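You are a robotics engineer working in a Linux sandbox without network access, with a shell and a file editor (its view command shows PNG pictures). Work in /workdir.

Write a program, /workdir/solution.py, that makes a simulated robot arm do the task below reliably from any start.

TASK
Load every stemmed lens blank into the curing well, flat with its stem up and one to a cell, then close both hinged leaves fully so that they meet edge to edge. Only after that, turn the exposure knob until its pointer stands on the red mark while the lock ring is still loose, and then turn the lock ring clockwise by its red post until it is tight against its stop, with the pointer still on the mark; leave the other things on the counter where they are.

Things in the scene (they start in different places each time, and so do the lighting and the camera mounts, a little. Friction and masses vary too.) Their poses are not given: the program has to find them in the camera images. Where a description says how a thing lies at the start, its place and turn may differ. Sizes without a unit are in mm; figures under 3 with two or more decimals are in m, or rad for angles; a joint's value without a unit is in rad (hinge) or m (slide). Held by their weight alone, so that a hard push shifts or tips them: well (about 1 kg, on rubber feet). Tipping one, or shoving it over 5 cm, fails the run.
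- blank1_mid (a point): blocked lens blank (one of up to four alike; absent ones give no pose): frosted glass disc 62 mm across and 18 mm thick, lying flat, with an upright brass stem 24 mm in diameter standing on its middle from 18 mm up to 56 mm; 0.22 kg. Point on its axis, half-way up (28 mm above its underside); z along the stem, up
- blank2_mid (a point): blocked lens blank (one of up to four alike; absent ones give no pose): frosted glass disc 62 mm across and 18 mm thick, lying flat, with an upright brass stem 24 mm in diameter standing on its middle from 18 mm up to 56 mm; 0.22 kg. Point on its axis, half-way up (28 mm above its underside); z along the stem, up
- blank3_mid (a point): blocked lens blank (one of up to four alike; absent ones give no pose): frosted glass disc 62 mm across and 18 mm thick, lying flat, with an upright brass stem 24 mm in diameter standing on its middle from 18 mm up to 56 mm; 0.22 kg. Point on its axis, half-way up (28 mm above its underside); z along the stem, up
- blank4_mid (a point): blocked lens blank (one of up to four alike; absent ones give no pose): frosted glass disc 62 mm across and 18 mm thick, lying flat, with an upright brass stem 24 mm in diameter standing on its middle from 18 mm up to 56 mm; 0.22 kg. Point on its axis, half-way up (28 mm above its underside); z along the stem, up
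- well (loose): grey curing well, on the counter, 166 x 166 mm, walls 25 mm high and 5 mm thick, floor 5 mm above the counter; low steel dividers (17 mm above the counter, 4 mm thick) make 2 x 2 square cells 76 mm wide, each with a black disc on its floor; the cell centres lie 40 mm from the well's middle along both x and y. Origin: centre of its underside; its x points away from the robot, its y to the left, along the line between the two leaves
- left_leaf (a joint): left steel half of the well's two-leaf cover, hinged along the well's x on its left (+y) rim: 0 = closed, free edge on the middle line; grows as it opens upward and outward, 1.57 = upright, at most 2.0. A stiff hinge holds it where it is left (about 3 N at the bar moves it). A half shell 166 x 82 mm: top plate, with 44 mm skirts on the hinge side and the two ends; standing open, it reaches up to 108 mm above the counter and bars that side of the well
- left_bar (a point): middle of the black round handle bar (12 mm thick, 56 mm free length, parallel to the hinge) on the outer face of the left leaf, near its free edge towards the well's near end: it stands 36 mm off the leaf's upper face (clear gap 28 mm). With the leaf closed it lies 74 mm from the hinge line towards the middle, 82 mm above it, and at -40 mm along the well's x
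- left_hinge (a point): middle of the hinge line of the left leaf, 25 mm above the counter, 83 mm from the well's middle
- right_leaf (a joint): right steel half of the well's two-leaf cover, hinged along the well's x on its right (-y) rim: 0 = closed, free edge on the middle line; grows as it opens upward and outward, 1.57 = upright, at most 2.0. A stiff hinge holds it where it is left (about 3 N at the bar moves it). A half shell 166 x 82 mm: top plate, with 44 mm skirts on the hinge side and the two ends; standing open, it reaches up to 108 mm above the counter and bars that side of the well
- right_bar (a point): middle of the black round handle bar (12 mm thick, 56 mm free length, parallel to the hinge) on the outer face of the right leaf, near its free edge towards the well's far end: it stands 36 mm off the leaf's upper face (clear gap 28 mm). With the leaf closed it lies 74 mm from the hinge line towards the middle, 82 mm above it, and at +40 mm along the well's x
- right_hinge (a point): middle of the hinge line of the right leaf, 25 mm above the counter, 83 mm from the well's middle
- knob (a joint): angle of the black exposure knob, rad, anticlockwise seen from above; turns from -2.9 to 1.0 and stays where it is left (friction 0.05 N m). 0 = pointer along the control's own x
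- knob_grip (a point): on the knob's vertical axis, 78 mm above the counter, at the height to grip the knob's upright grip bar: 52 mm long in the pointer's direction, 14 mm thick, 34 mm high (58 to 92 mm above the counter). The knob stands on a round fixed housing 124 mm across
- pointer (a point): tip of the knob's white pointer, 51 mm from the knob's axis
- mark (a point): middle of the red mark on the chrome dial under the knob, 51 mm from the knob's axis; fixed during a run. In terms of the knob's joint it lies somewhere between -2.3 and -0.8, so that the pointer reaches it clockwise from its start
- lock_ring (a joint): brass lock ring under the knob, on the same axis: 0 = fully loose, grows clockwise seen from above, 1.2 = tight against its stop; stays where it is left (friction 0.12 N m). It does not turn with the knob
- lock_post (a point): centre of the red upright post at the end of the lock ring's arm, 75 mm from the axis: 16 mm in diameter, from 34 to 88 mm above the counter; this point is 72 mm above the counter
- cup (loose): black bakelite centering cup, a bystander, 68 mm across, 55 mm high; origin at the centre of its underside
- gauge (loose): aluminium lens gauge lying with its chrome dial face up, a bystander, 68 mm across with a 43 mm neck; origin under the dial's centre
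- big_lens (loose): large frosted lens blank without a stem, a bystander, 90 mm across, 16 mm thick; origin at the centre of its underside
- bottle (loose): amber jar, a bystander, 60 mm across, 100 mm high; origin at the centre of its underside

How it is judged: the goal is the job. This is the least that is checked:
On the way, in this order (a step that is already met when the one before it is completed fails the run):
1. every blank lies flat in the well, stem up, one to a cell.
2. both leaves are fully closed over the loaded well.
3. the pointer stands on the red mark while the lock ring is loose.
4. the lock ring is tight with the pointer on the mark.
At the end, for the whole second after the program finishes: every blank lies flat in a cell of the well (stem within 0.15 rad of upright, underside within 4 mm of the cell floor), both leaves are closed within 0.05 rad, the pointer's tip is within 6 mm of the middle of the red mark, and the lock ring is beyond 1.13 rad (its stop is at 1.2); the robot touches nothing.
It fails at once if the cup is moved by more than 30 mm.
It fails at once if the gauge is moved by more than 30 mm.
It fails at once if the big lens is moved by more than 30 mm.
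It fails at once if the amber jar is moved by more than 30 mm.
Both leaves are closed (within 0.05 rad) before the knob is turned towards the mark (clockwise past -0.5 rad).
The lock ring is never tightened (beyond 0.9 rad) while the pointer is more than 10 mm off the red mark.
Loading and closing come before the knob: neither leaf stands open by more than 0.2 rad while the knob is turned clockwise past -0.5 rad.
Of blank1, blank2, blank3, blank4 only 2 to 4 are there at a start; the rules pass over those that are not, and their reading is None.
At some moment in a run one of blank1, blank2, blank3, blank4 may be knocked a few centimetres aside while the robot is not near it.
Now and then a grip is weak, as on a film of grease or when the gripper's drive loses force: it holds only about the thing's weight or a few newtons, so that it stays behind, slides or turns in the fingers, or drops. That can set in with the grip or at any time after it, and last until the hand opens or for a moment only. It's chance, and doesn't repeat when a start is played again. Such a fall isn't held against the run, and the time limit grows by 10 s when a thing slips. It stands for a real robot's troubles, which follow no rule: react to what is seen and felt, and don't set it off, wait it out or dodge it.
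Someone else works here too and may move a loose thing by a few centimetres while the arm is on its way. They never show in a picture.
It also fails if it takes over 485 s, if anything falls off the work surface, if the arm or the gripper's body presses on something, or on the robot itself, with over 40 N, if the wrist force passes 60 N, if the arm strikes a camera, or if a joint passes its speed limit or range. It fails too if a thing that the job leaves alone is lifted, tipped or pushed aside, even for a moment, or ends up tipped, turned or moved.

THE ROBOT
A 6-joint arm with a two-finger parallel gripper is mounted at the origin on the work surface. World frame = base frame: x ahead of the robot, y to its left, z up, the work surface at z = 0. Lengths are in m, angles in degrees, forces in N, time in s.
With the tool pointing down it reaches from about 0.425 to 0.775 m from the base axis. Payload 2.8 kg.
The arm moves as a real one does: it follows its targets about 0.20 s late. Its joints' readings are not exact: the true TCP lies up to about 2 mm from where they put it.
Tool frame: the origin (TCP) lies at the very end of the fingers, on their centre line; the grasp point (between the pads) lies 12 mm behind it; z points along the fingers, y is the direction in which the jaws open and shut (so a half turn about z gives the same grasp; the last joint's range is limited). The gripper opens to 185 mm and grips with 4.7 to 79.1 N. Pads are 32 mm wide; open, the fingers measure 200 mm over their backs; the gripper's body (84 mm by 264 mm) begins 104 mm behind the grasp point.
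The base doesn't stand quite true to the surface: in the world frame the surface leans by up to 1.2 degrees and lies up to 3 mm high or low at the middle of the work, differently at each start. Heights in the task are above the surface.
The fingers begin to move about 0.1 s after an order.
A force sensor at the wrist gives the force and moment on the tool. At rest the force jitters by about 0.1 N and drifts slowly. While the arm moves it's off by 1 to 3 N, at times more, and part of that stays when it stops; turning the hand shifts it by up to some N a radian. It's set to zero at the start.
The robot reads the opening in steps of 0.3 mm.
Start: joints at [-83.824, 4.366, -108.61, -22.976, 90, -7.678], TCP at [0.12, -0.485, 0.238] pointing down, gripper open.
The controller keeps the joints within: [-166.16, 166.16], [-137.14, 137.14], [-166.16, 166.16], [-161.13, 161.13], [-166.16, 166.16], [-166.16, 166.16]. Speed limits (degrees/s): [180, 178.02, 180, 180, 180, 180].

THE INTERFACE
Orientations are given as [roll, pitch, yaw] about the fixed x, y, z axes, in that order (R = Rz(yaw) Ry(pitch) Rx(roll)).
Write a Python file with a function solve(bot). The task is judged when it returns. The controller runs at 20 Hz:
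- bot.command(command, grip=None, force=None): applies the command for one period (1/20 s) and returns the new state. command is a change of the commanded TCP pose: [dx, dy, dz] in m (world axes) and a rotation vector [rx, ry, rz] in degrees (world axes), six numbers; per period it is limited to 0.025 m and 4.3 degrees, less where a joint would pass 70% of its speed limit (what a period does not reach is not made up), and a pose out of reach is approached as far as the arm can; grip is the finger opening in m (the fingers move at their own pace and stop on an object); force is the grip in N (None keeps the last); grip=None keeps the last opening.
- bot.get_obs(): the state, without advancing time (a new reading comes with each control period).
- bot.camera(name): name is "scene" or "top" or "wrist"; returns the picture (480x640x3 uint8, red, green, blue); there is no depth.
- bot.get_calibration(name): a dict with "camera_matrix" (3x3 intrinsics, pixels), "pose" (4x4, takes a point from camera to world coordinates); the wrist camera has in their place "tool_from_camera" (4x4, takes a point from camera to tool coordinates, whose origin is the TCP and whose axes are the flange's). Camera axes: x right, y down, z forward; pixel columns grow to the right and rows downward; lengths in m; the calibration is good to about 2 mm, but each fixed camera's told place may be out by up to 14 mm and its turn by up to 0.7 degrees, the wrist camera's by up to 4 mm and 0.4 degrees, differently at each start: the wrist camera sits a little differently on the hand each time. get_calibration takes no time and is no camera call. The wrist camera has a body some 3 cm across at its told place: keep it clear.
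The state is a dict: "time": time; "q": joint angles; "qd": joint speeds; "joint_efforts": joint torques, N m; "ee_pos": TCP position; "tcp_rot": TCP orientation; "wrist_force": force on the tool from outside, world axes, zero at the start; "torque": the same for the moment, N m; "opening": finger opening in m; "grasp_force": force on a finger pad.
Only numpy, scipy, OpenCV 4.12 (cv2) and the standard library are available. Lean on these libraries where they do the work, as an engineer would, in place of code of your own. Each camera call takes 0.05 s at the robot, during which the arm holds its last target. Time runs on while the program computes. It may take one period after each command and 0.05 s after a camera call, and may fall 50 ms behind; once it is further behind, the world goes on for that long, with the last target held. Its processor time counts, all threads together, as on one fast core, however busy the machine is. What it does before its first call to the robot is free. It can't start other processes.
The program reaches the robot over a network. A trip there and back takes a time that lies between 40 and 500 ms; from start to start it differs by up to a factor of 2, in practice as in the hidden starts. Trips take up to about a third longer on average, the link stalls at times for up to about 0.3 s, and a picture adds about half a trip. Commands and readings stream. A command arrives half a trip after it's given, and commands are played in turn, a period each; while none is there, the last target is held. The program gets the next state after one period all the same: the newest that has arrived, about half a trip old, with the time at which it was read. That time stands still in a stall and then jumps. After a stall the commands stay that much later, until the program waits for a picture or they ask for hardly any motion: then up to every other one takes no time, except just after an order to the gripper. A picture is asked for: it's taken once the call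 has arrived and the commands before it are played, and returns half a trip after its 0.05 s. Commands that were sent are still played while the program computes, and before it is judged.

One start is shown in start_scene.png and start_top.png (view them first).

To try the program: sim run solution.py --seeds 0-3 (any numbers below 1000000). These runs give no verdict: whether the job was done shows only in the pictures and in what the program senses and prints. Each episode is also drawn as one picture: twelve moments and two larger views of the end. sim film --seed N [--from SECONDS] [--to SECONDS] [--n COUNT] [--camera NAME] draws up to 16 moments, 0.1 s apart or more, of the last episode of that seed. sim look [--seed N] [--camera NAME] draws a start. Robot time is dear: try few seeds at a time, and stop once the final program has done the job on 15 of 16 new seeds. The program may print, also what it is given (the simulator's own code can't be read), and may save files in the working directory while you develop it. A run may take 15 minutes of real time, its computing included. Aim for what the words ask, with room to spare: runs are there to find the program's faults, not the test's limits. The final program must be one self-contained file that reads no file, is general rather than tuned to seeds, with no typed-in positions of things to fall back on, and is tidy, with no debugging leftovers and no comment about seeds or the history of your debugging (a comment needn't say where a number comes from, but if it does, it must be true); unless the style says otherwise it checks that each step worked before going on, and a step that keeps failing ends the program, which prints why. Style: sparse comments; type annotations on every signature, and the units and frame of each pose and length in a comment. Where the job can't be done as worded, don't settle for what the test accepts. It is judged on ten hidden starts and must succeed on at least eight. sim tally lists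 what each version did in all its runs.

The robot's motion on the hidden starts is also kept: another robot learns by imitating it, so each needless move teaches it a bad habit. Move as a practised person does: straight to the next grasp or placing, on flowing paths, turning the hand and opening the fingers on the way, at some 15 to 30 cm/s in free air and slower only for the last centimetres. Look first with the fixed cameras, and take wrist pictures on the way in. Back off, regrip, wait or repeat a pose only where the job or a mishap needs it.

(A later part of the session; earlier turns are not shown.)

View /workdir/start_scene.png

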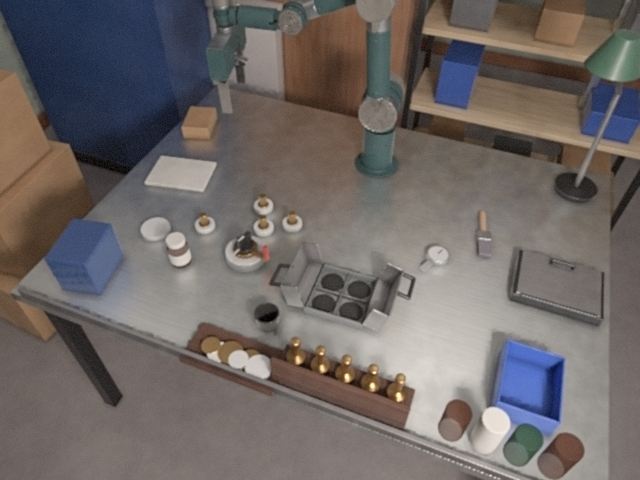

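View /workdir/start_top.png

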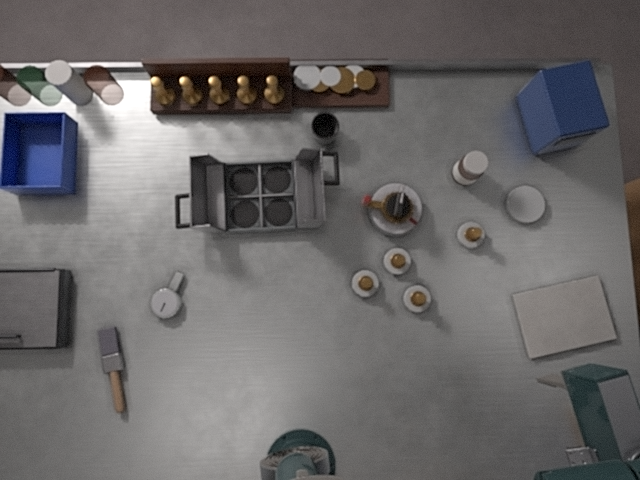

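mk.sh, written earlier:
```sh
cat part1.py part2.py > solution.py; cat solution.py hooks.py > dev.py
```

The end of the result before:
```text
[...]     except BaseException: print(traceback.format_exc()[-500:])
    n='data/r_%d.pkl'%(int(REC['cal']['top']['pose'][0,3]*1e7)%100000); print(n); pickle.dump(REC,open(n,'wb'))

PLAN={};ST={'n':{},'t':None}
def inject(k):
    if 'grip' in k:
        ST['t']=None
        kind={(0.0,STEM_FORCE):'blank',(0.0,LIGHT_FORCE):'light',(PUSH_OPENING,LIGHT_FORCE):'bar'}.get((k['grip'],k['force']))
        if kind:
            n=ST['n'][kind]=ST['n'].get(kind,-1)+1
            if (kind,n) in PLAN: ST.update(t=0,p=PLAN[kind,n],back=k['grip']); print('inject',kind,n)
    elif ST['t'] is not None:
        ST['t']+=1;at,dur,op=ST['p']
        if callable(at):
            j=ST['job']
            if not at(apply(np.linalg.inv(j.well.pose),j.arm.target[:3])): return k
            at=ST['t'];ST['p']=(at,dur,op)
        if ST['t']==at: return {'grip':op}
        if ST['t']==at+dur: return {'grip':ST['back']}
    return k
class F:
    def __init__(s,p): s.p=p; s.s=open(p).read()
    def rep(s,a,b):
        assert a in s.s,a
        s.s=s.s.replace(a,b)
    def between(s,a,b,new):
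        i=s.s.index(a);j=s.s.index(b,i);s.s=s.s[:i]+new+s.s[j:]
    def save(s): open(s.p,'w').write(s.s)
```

```bash
cd /workdir && cp solution.py sol_v2.py && cat > e.py <<'EOF'
from ed import F
f=F('part1.py')
f.rep("MARK_R, POINTER_H, STRIPE_H = 0.051, 0.061, 0.093","POINTER_H, STRIPE_H = 0.061, 0.093")
f.rep("""-> Array:
    return cv2.Rodrigues""","""-> Array:
    \"\"\"3x3 rotation from a rotation vector (rad).\"\"\"
    return cv2.Rodrigues""")
f.rep("""-> Array:
    return np.asarray(points) @""","""-> Array:
    \"\"\"Points (m) taken from a 4x4 transform's own frame to its parent frame.\"\"\"
    return np.asarray(points) @""")
f.rep("""# Polarity +1 means that the channel is higher left of the tangent, seen from above; 0 either.
""","""# Polarity +1 means that the channel is higher left of the tangent, seen from above; 0 either.
# These helpers take and return points and radii (m) in whichever one frame the caller uses.
""")
f.rep('''"""Outline of a cylinder seen from eye; all in one frame (m)."""''','''"""Outline of a cylinder seen from eye."""''')
f.rep('''"""World points (m) on both rims of a cylinder on the z axis of a frame."""''','''"""World points (m) on both rims of a cylinder from z = low to high (m) in a frame with this world pose."""''')
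f.rep('''"""A picture with its camera; pose takes camera points to the world (m)."""''','''"""A picture with its camera; pose takes camera points to the world. Points and edges are in the world (m)."""''')
f.rep('''def calibrate_wrist(picture: Array, matrix: Array, told: Array, opening: float) -> Array:
    """Correct the told tool_from_camera transform by the outline of the open pads (opening in m)."""''','''def calibrate_wrist(picture: Array, matrix: Array, told: Array, opening: float) -> Array:
    """Correct the told tool_from_camera transform (m) by the outline of the pads at an opening (m)."""''')
f.rep('''"""The counter's plane in the world frame, refined by the heights of the things on it."""''','''"""The counter's plane, refined by the heights of the things on it. Points and heights are in the world (m)."""''')
f.rep('''"""The edges, in its own frame, that a blank with this world pose shows."""''','''"""The edges, in its own frame (m), that a blank with this world pose shows."""''')
f.rep("The outline, in its own frame, of","The outline, in its own frame (m), of")
f.rep("The edges of the body, in the well's frame, that","The edges of the body, in the well's frame (m), that")
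f.rep("The edges, in its own frame, that a leaf","The edges, in its own frame (m), that a leaf")
f.rep('''"""World pose of the held blank, gripped with its underside depth (m) beyond the TCP; it may have slid or turned."""''',
'''"""World pose of the held blank, which may have slid or turned.

    tool is the tool's world pose; the blank was gripped with its underside depth (m) beyond the TCP.
    """''')
f.rep('''    def leaf_pose(self, side: int) -> Array:
''','''    def leaf_pose(self, side: int) -> Array:
        """World pose (m) of a leaf's frame."""
''')
f.rep('''    def covers(self, point: Array) -> bool:
''','''    def covers(self, point: Array) -> bool:
        """Whether a world point (m) is in or on the well."""
''')
f.rep('''    def moved(self, shift: Numbers, turn: float) -> "Well":
''','''    def moved(self, shift: Numbers, turn: float) -> "Well":
        """This well after a world shift (m) and a turn (rad)."""
''')
f.rep('''    ANGLE = {LEFT: 4, RIGHT: 5}
''','''    ANGLE = {LEFT: 4, RIGHT: 5}  # index into values
''')
f.rep('''    BODY = np.vstack(
''','''    # BODY and DISCS are in the well's frame, SHELL and LABEL in the leaf's (m).
    BODY = np.vstack(
''')
f.rep('''CONTROL_RIMS = np.vstack''','''# Control frame (m), turned so that the pointer, the mark or the post lies along x.
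CONTROL_RIMS = np.vstack''')
f.rep('''def seen_pointer(view: View, axis: Array) -> float:
''','''def seen_pointer(view: View, axis: Array) -> float:
    """World heading of the pointer of the knob whose axis meets the counter at a world point (m)."""
''')
f.rep('''def seen_post(view: View, axis: Array, low: float, high: float) -> float:
''','''def seen_post(view: View, axis: Array, low: float, high: float) -> float:
    """World heading, between low and high, of the post about the knob's axis (world, m)."""
''')
f.rep('''    room = cv2.distanceTransform(bare, cv2.DIST_L2, 3)[view.indices(view.project(points))] * view.eye[2] / view.matrix[0, 0]
''','''    metres_per_pixel = view.eye[2] / view.matrix[0, 0]
    room = cv2.distanceTransform(bare, cv2.DIST_L2, 3)[view.indices(view.project(points))] * metres_per_pixel
''')
f.save()

f=F('part2.py')
f.rep('''class Arm:
''','''class Arm:
    """The robot, led by hand poses; camera is the wrist camera's pose in the tool frame (m)."""

''')
f.rep('''class Job:
''','''class Job:
    """The job's steps. Goals and grasps are hand poses; points and places are in the world (m)."""

''')
f.rep('''    def hover(self, goal: Array, height: float = HOVER_H, settle: float = 0.3) -> View:
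''','''    def hover(self, goal: Array, height: float = HOVER_H, settle: float = 0.3) -> View:
        """Travel to a hand pose at a height (m) above the counter and take a wrist picture."""
''')
f.rep('''        return self.arm.move([Stop(corner, blend=0.02), Stop(at_z(goal, goal[2] + slow)), Stop(goal, NEAR_SPEED)], mishap)
''','''        stops = [Stop(corner, blend=0.02), Stop(at_z(goal, goal[2] + slow)), Stop(goal, NEAR_SPEED)]
        return self.arm.move(stops, mishap)
''')
f.rep('''        if len(self.loose) + len(self.filled) < self.count:
            raise Failure("a blank is not standing anywhere within reach")
''','''        if len(self.loose) + len(self.filled) != self.count:
            raise Failure(f"the top camera shows {len(self.loose)} blanks standing outside the well, "
                          f"not {self.count - len(self.filled)}")
''')
f.between('''    def load_blank(self''','''    def set_down(''','''    def load_blank(self, place: Array) -> None:
        """Take the blank near a world place (m) to the next free cell, or list it again where it ends up."""
        blank = self.approach_blank(place)
        if blank is None:
            self.survey()
        elif (cell := self.well.cell_of(blank)) is not None:
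            self.filled.add(cell)
        elif tilt_of(blank) > TOPPLED:
            self.stand_up(blank)
        elif (depth := self.grasp_stem(blank)) is None:
            self.loose.append(blank[:3, 3])
        else:
            self.carry(self.next_cell(), depth)

    def grasp_stem(self, blank: Array) -> float | None:
        """Grip a blank with this world pose; returns the depth (m) of its underside beyond the TCP, None if blocked."""
        tilt, yaw = tilt_of(blank), self.well.yaw
        if tilt < 0.03 and not self.well.covers(blank[:3, 3]):
            self.counter.add(blank[:3, 3], 0.003)
        if tilt > 0.1:
            yaw += wrap(2 * (np.arctan2(blank[1, 2], blank[0, 2]) - yaw)) / 2
        depth = STEM_GRASP_H + 0.02 * np.sin(tilt)
        if not self.descend(hand_pose(apply(blank, (depth + PAD) * UP) - PAD * UP, yaw), blank[2, 3] + 0.12, 0.015):
            return None
        self.arm.hold(0.05)
        self.arm.grip(0.0, STEM_FORCE, 0.3)
        return depth

    def carry(self, cell: int, depth: float) -> None:
        """Bring the blank, gripped with its underside depth (m) beyond the TCP, over a cell and set it down."""
        lost_at: list[Array] = []

        def dropped(state: State) -> bool:
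            if stem_lost(state):
                lost_at.append(np.array(state["ee_pos"]))
            return bool(lost_at)

        if self.travel(self.above(self.well.cell(cell), CARRY_H, self.well.yaw), CARRY_H, dropped):
            view = self.arm.look(0.4)
            self.arm.align()
            if not dropped(self.arm.state):
                self.set_down(view, cell, depth)
                return
        if not lost_at:
            raise Failure("the blank ran into something on its way")
        print("a blank slipped out of the fingers")
        self.loose.append(lost_at[0])

''')
f.rep('''            return self.loose.append(self.well.cell(cell))
''','''            self.loose.append(self.well.cell(cell))
            return
''')
f.rep('''    def look_at_leaf(self, side: int) -> View:
''','''    def look_at_leaf(self, side: int) -> View:
        """Come over a leaf's bar and measure the well from there."""
''')
f.rep('''    def look_at_control(self) -> None:
''','''    def look_at_control(self) -> None:
        """Come over the knob and measure its unit from there."""
''')
f.rep('''        for _ in range(self.count + 3 * TRIES):
            nearest = int(np.argmin([gap(place, self.arm.target) for place in self.loose]))
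''','''        for _ in range(self.count + 3 * TRIES):
            nearest = int(np.argmin([gap(place, self.arm.target) for place in self.loose]))
''')
f.rep("STEM_OPENING, BAR_OPENING, PUSH_OPENING, KNOB_OPENING = 0.044, 0.028, 0.020, 0.040  # m\nDISC_OPENING = 0.074  # m","STEM_OPENING, DISC_OPENING = 0.044, 0.074  # m between the pads\nBAR_OPENING, PUSH_OPENING, KNOB_OPENING = 0.028, 0.020, 0.040  # m between the pads")
f.save()
EOF
python3 e.py && sh mk.sh && awk 'length>120{print FILENAME": "FNR": "length}' solution.py; python3 -m pyflakes solution.py 2>&1 | head; python3 - <<'EOF'
import ast,re
s=open('/workdir/solution.py').read();t=ast.parse(s)
for n in ast.walk(t):
    if isinstance(n,ast.FunctionDef):
        if n.returns is None or any(a.annotation is None and a.arg!='self' for a in n.args.args): print('unannot',n.name)
        if len(re.findall(r'\b'+n.name+r'\b',s))<2: print('unused',n.name)
for w in set(re.findall(r'\b[A-Z][A-Z_]+\b',s)):
    if len(re.findall(r'\b'+w+r'\b',s))<2: print('once',w)
EOF
cat solution.py hooks.py > dev2.py; echo "PLAN={('blank',1):(lambda p:p[1]>.005,4,.026),('blank',3):(lambda p:p[1]>-.06,4,.026)}" >> dev2.py; sim run dev2.py --seeds 13
```

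```text
once BORDER_REPLICATE
once MORPH_OPEN
once INTER_LINEAR
seed 13: ran (113.41 s, 3.22 s of it while the program computed)
  peaks (forces smoothed over 0.04 s; joint_speed as a share of its limit): {'wrist_N': 17.29, 'joint_speed': 0.45}; upsets: ['blank1 was moved 32 mm at 3.7 s', 'blank1 knocked at 50.0 s']
  printed:
    inject blank 1
    a blank slipped out of the fingers
    a blank lies on its side
    a blank lies on its side
    a blank slipped out of the fingers
    inject blank 3
    a blank slipped out of the fingers
    done: 4 blanks loaded, leaves closed, pointer on the mark, ring tight
    data/r_42981.pkl
seed 13 drawn, picture: /workdir/pics/film_24_13.png
1 run
```

View /workdir/pics/film_24_13.png

```bash
cd /workdir && python3 - <<'EOF'
import pickle,numpy as np
np.set_printoptions(precision=4,suppress=True,linewidth=200)
R=pickle.load(open('data/r_42981.pkl','rb'))
for c,k,o,n in R['log']:
    if k: print(round(o['time'],2),n,k,np.array(o['ee_pos']),round(o['opening'],4))
last=None
for c,k,o,n in R['log']:
    if 25<o['time']<50 and (last is None or abs(o['opening']-last)>0.002): print(round(o['time'],2),n,np.array(o['ee_pos']),round(o['opening'],4),o['grasp_force']); last=o['opening']
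EOF
```

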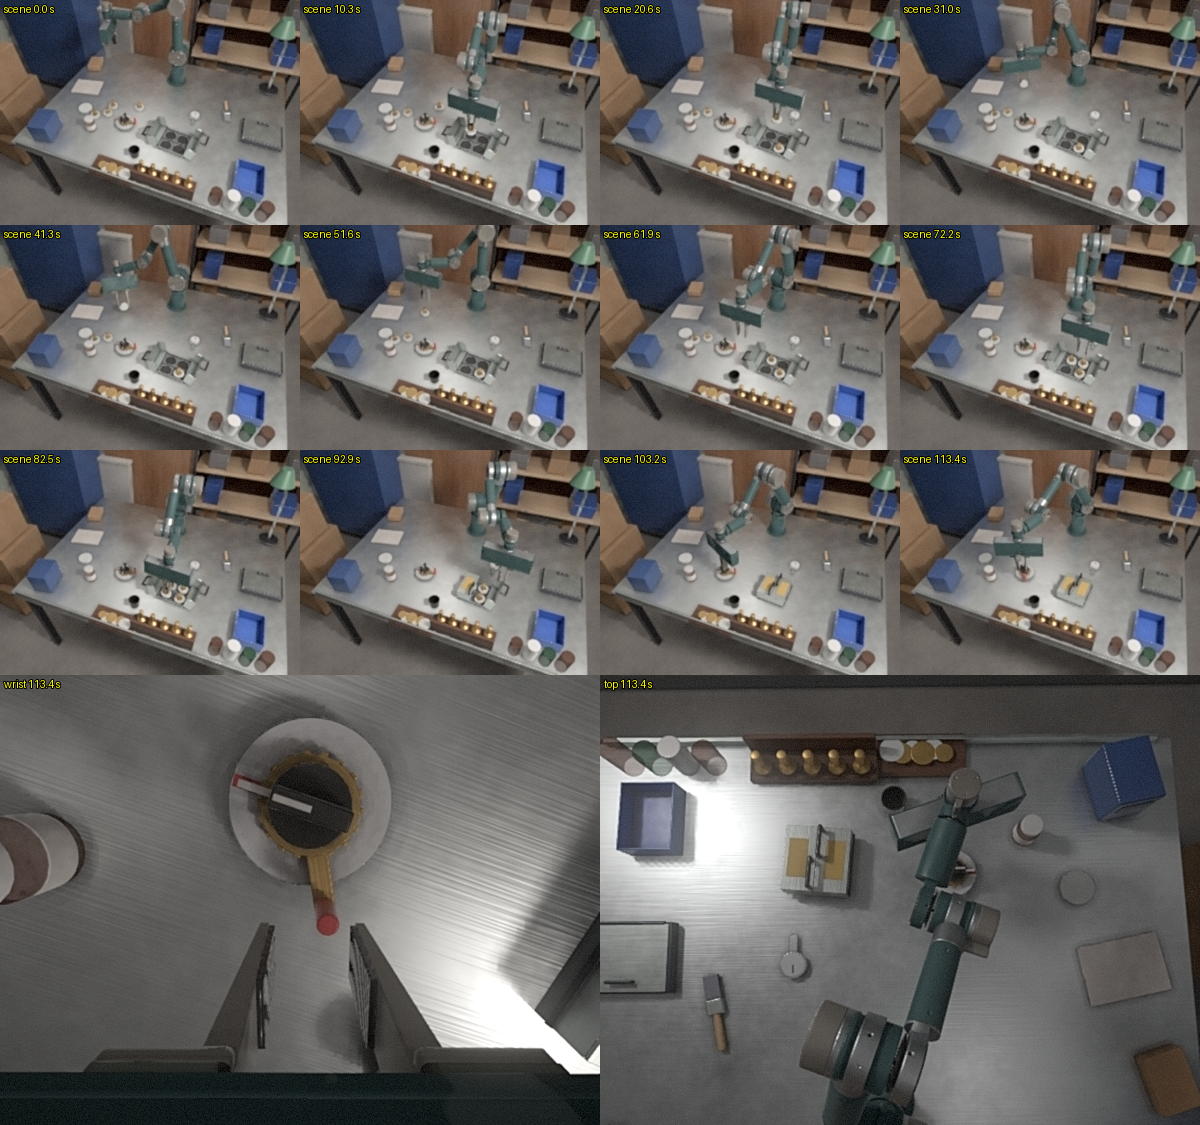

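```text
1.98 travel {'grip': 0.044, 'force': 15.0} [ 0.1197 -0.4854  0.2382] 0.1847
6.52 grip {'grip': 0.0, 'force': 15.0} [ 0.4324 -0.3654  0.0782] 0.044
12.76 grip {'grip': 0.044, 'force': 15.0} [0.6445 0.2016 0.0693] 0.0237
12.96 travel {'grip': 0.044, 'force': 15.0} [0.6451 0.2011 0.0491] 0.0237
17.65 grip {'grip': 0.0, 'force': 15.0} [ 0.3965 -0.1576  0.0878] 0.044
20.06 travel {'grip': 0.026} [0.4708 0.0044 0.1613] 0.0237
20.26 travel {'grip': 0.0} [0.4948 0.0546 0.1615] 0.0237
21.51 travel {'grip': 0.044, 'force': 15.0} [0.5655 0.204  0.1637] 0.0003
24.19 descend {'grip': 0.074, 'force': 15.0} [0.5457 0.2059 0.1334] 0.044
26.04 grip {'grip': 0.052, 'force': 15.0} [0.5695 0.2055 0.0652] 0.0739
30.83 grip {'grip': 0.074, 'force': 15.0} [ 0.2337 -0.3483  0.0594] 0.0618
32.13 travel {'grip': 0.044, 'force': 15.0} [ 0.2316 -0.344   0.0347] 0.0739
37.4 descend {'grip': 0.074, 'force': 15.0} [ 0.1642 -0.3432  0.1311] 0.044
39.83 grip {'grip': 0.052, 'force': 15.0} [ 0.235  -0.3453  0.056 ] 0.0739
43.02 grip {'grip': 0.074, 'force': 15.0} [ 0.2285 -0.3489  0.043 ] 0.0618
44.38 travel {'grip': 0.044, 'force': 15.0} [ 0.2276 -0.348   0.0278] 0.0739
48.16 grip {'grip': 0.0, 'force': 15.0} [ 0.2359 -0.3492  0.0885] 0.044
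49.81 travel {'grip': 0.044, 'force': 15.0} [ 0.241  -0.3427  0.1273] 0.0003
53.15 grip {'grip': 0.0, 'force': 15.0} [ 0.2335 -0.3428  0.0758] 0.044
56.21 travel {'grip': 0.026} [ 0.4149 -0.0463  0.1606] 0.0237
56.4 travel {'grip': 0.0} [ 0.4388 -0.002   0.161 ] 0.0237
58.1 travel {'grip': 0.044, 'force': 15.0} [0.5645 0.2036 0.1635] 0.0003
59.95 travel {'grip': 0.044, 'force': 15.0} [0.5447 0.2053 0.1338] 0.044
64.7 grip {'grip': 0.0, 'force': 15.0} [ 0.5214 -0.3426  0.0764] 0.044
70.65 grip {'grip': 0.044, 'force': 15.0} [0.5665 0.2052 0.0738] 0.0237
70.84 travel {'grip': 0.044, 'force': 15.0} [0.5665 0.2052 0.053 ] 0.0237
76.25 grip {'grip': 0.0, 'force': 15.0} [ 0.5669 -0.4165  0.0789] 0.044
82.24 grip {'grip': 0.044, 'force': 15.0} [0.6392 0.1183 0.0651] 0.0237
85.11 descend {'grip': 0.028, 'force': 6.0} [0.5933 0.0513 0.1327] 0.044
86.46 swing_leaf {'grip': 0.02, 'force': 6.0} [ 0.6267 -0.0221  0.1061] 0.0281
88.97 grip {'grip': 0.04, 'force': 6.0} [0.6402 0.1439 0.0933] 0.02
91.92 descend {'grip': 0.028, 'force': 6.0} [0.5507 0.2746 0.1345] 0.0399
93.28 swing_leaf {'grip': 0.02, 'force': 6.0} [0.5754 0.3444 0.1018] 0.0281
95.78 grip {'grip': 0.04, 'force': 6.0} [0.5642 0.1762 0.0957] 0.02
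101.53 grip {'grip': 0.0, 'force': 6.0} [ 0.5692 -0.1871  0.1001] 0.0399
103.78 look {'grip': 0.04, 'force': 6.0} [ 0.5709 -0.1867  0.0623] 0.014
106.36 grip {'grip': 0.0, 'force': 6.0} [ 0.5696 -0.1213  0.0993] 0.0399
110.37 grip {'grip': 0.04052, 'force': 6.0} [ 0.6389 -0.1572  0.0593] 0.0265
25.04 descend [0.5451 0.2058 0.1318] 0.0733 0.0
26.69 stand_up [0.5708 0.2024 0.0308] 0.069 0.0
26.73 stand_up [0.5708 0.2024 0.0308] 0.0624 0.5354141028101367
31.49 stand_up [ 0.2341 -0.3494  0.03  ] 0.0671 0.0
31.52 stand_up [ 0.2341 -0.3494  0.03  ] 0.0705 0.0
31.63 stand_up [ 0.2341 -0.3493  0.0297] 0.0736 0.0
32.79 travel [ 0.2331 -0.3472  0.127 ] 0.069 0.0
32.84 travel [ 0.2331 -0.3473  0.1277] 0.0608 0.0
32.88 travel [ 0.2332 -0.3474  0.128 ] 0.0552 0.0
32.92 travel [ 0.2331 -0.3476  0.1285] 0.048 0.0
32.98 travel [ 0.2327 -0.3478  0.1289] 0.0456 0.0
38.08 descend [ 0.1642 -0.3432  0.1311] 0.0543 0.0
38.11 descend [ 0.164  -0.3431  0.1309] 0.0583 0.0
38.15 descend [ 0.1636 -0.3428  0.1306] 0.0658 0.0
38.23 descend [ 0.1643 -0.342   0.1299] 0.0724 0.0
40.52 stand_up [ 0.2355 -0.3463  0.0226] 0.0652 0.0
40.57 stand_up [ 0.2356 -0.3465  0.0225] 0.0618 14.999967813491821
43.67 stand_up [ 0.2306 -0.351   0.014 ] 0.0649 0.0
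43.73 stand_up [ 0.2308 -0.351   0.014 ] 0.0711 0.0
43.83 stand_up [ 0.2307 -0.3509  0.0138] 0.0736 0.0
45.03 travel [ 0.2291 -0.3493  0.1272] 0.069 0.0
45.08 travel [ 0.2292 -0.3494  0.1278] 0.0624 0.0
45.13 travel [ 0.2296 -0.3494  0.1285] 0.0521 0.0
45.16 travel [ 0.23   -0.3491  0.1285] 0.0487 0.0
45.23 travel [ 0.2304 -0.3486  0.1287] 0.0449 0.0
48.8 travel [ 0.2378 -0.346   0.0273] 0.0399 0.0
48.86 travel [ 0.238  -0.346   0.0272] 0.0309 0.0
48.91 travel [ 0.2382 -0.346   0.0271] 0.0237 15.021594911813736
49.55 travel [ 0.2361 -0.3408  0.0621] 0.0137 0.0
49.6 travel [ 0.2366 -0.3416  0.0743] 0.0047 0.0
49.65 travel [ 0.237  -0.3424  0.0872] 0.0016 0.0
```

```bash
cd /workdir && sim run solution.py --seeds 200-203
```

```text
seed 200: ran (72.21 s, 1.12 s of it while the program computed)
  peaks (forces smoothed over 0.04 s; joint_speed as a share of its limit): {'wrist_N': 16.28, 'joint_speed': 0.42}
  printed:
    done: 4 blanks loaded, leaves closed, pointer on the mark, ring tight
seed 201: ran (74.18 s, 1.28 s of it while the program computed)
  peaks (forces smoothed over 0.04 s; joint_speed as a share of its limit): {'wrist_N': 18.0, 'joint_speed': 0.43}; upsets: ['blank3 knocked at 10.8 s']
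  printed:
    done: 4 blanks loaded, leaves closed, pointer on the mark, ring tight
seed 202: ran (72.34 s, 1.24 s of it while the program computed)
  peaks (forces smoothed over 0.04 s; joint_speed as a share of its limit): {'wrist_N': 16.55, 'joint_speed': 0.42}; upsets: ['blank1 knocked at 33.7 s']
  printed:
    done: 4 blanks loaded, leaves closed, pointer on the mark, ring tight
seed 203: ran (73.58 s, 1.41 s of it while the program computed)
  peaks (forces smoothed over 0.04 s; joint_speed as a share of its limit): {'wrist_N': 17.94, 'joint_speed': 0.42}; upsets: ['blank1 was moved 23 mm at 3.0 s', 'blank4 knocked at 14.7 s']
  printed:
    done: 4 blanks loaded, leaves closed, pointer on the mark, ring tight
seed 200 drawn, picture: /workdir/pics/film_28_200.png
seed 201 drawn, picture: /workdir/pics/film_28_201.png
seed 202 drawn, picture: /workdir/pics/film_28_202.png
seed 203 drawn, picture: /workdir/pics/film_28_203.png
4 run
```

View /workdir/pics/film_28_200.png

View /workdir/pics/film_28_201.png

View /workdir/pics/film_28_202.png

View /workdir/pics/film_28_203.png

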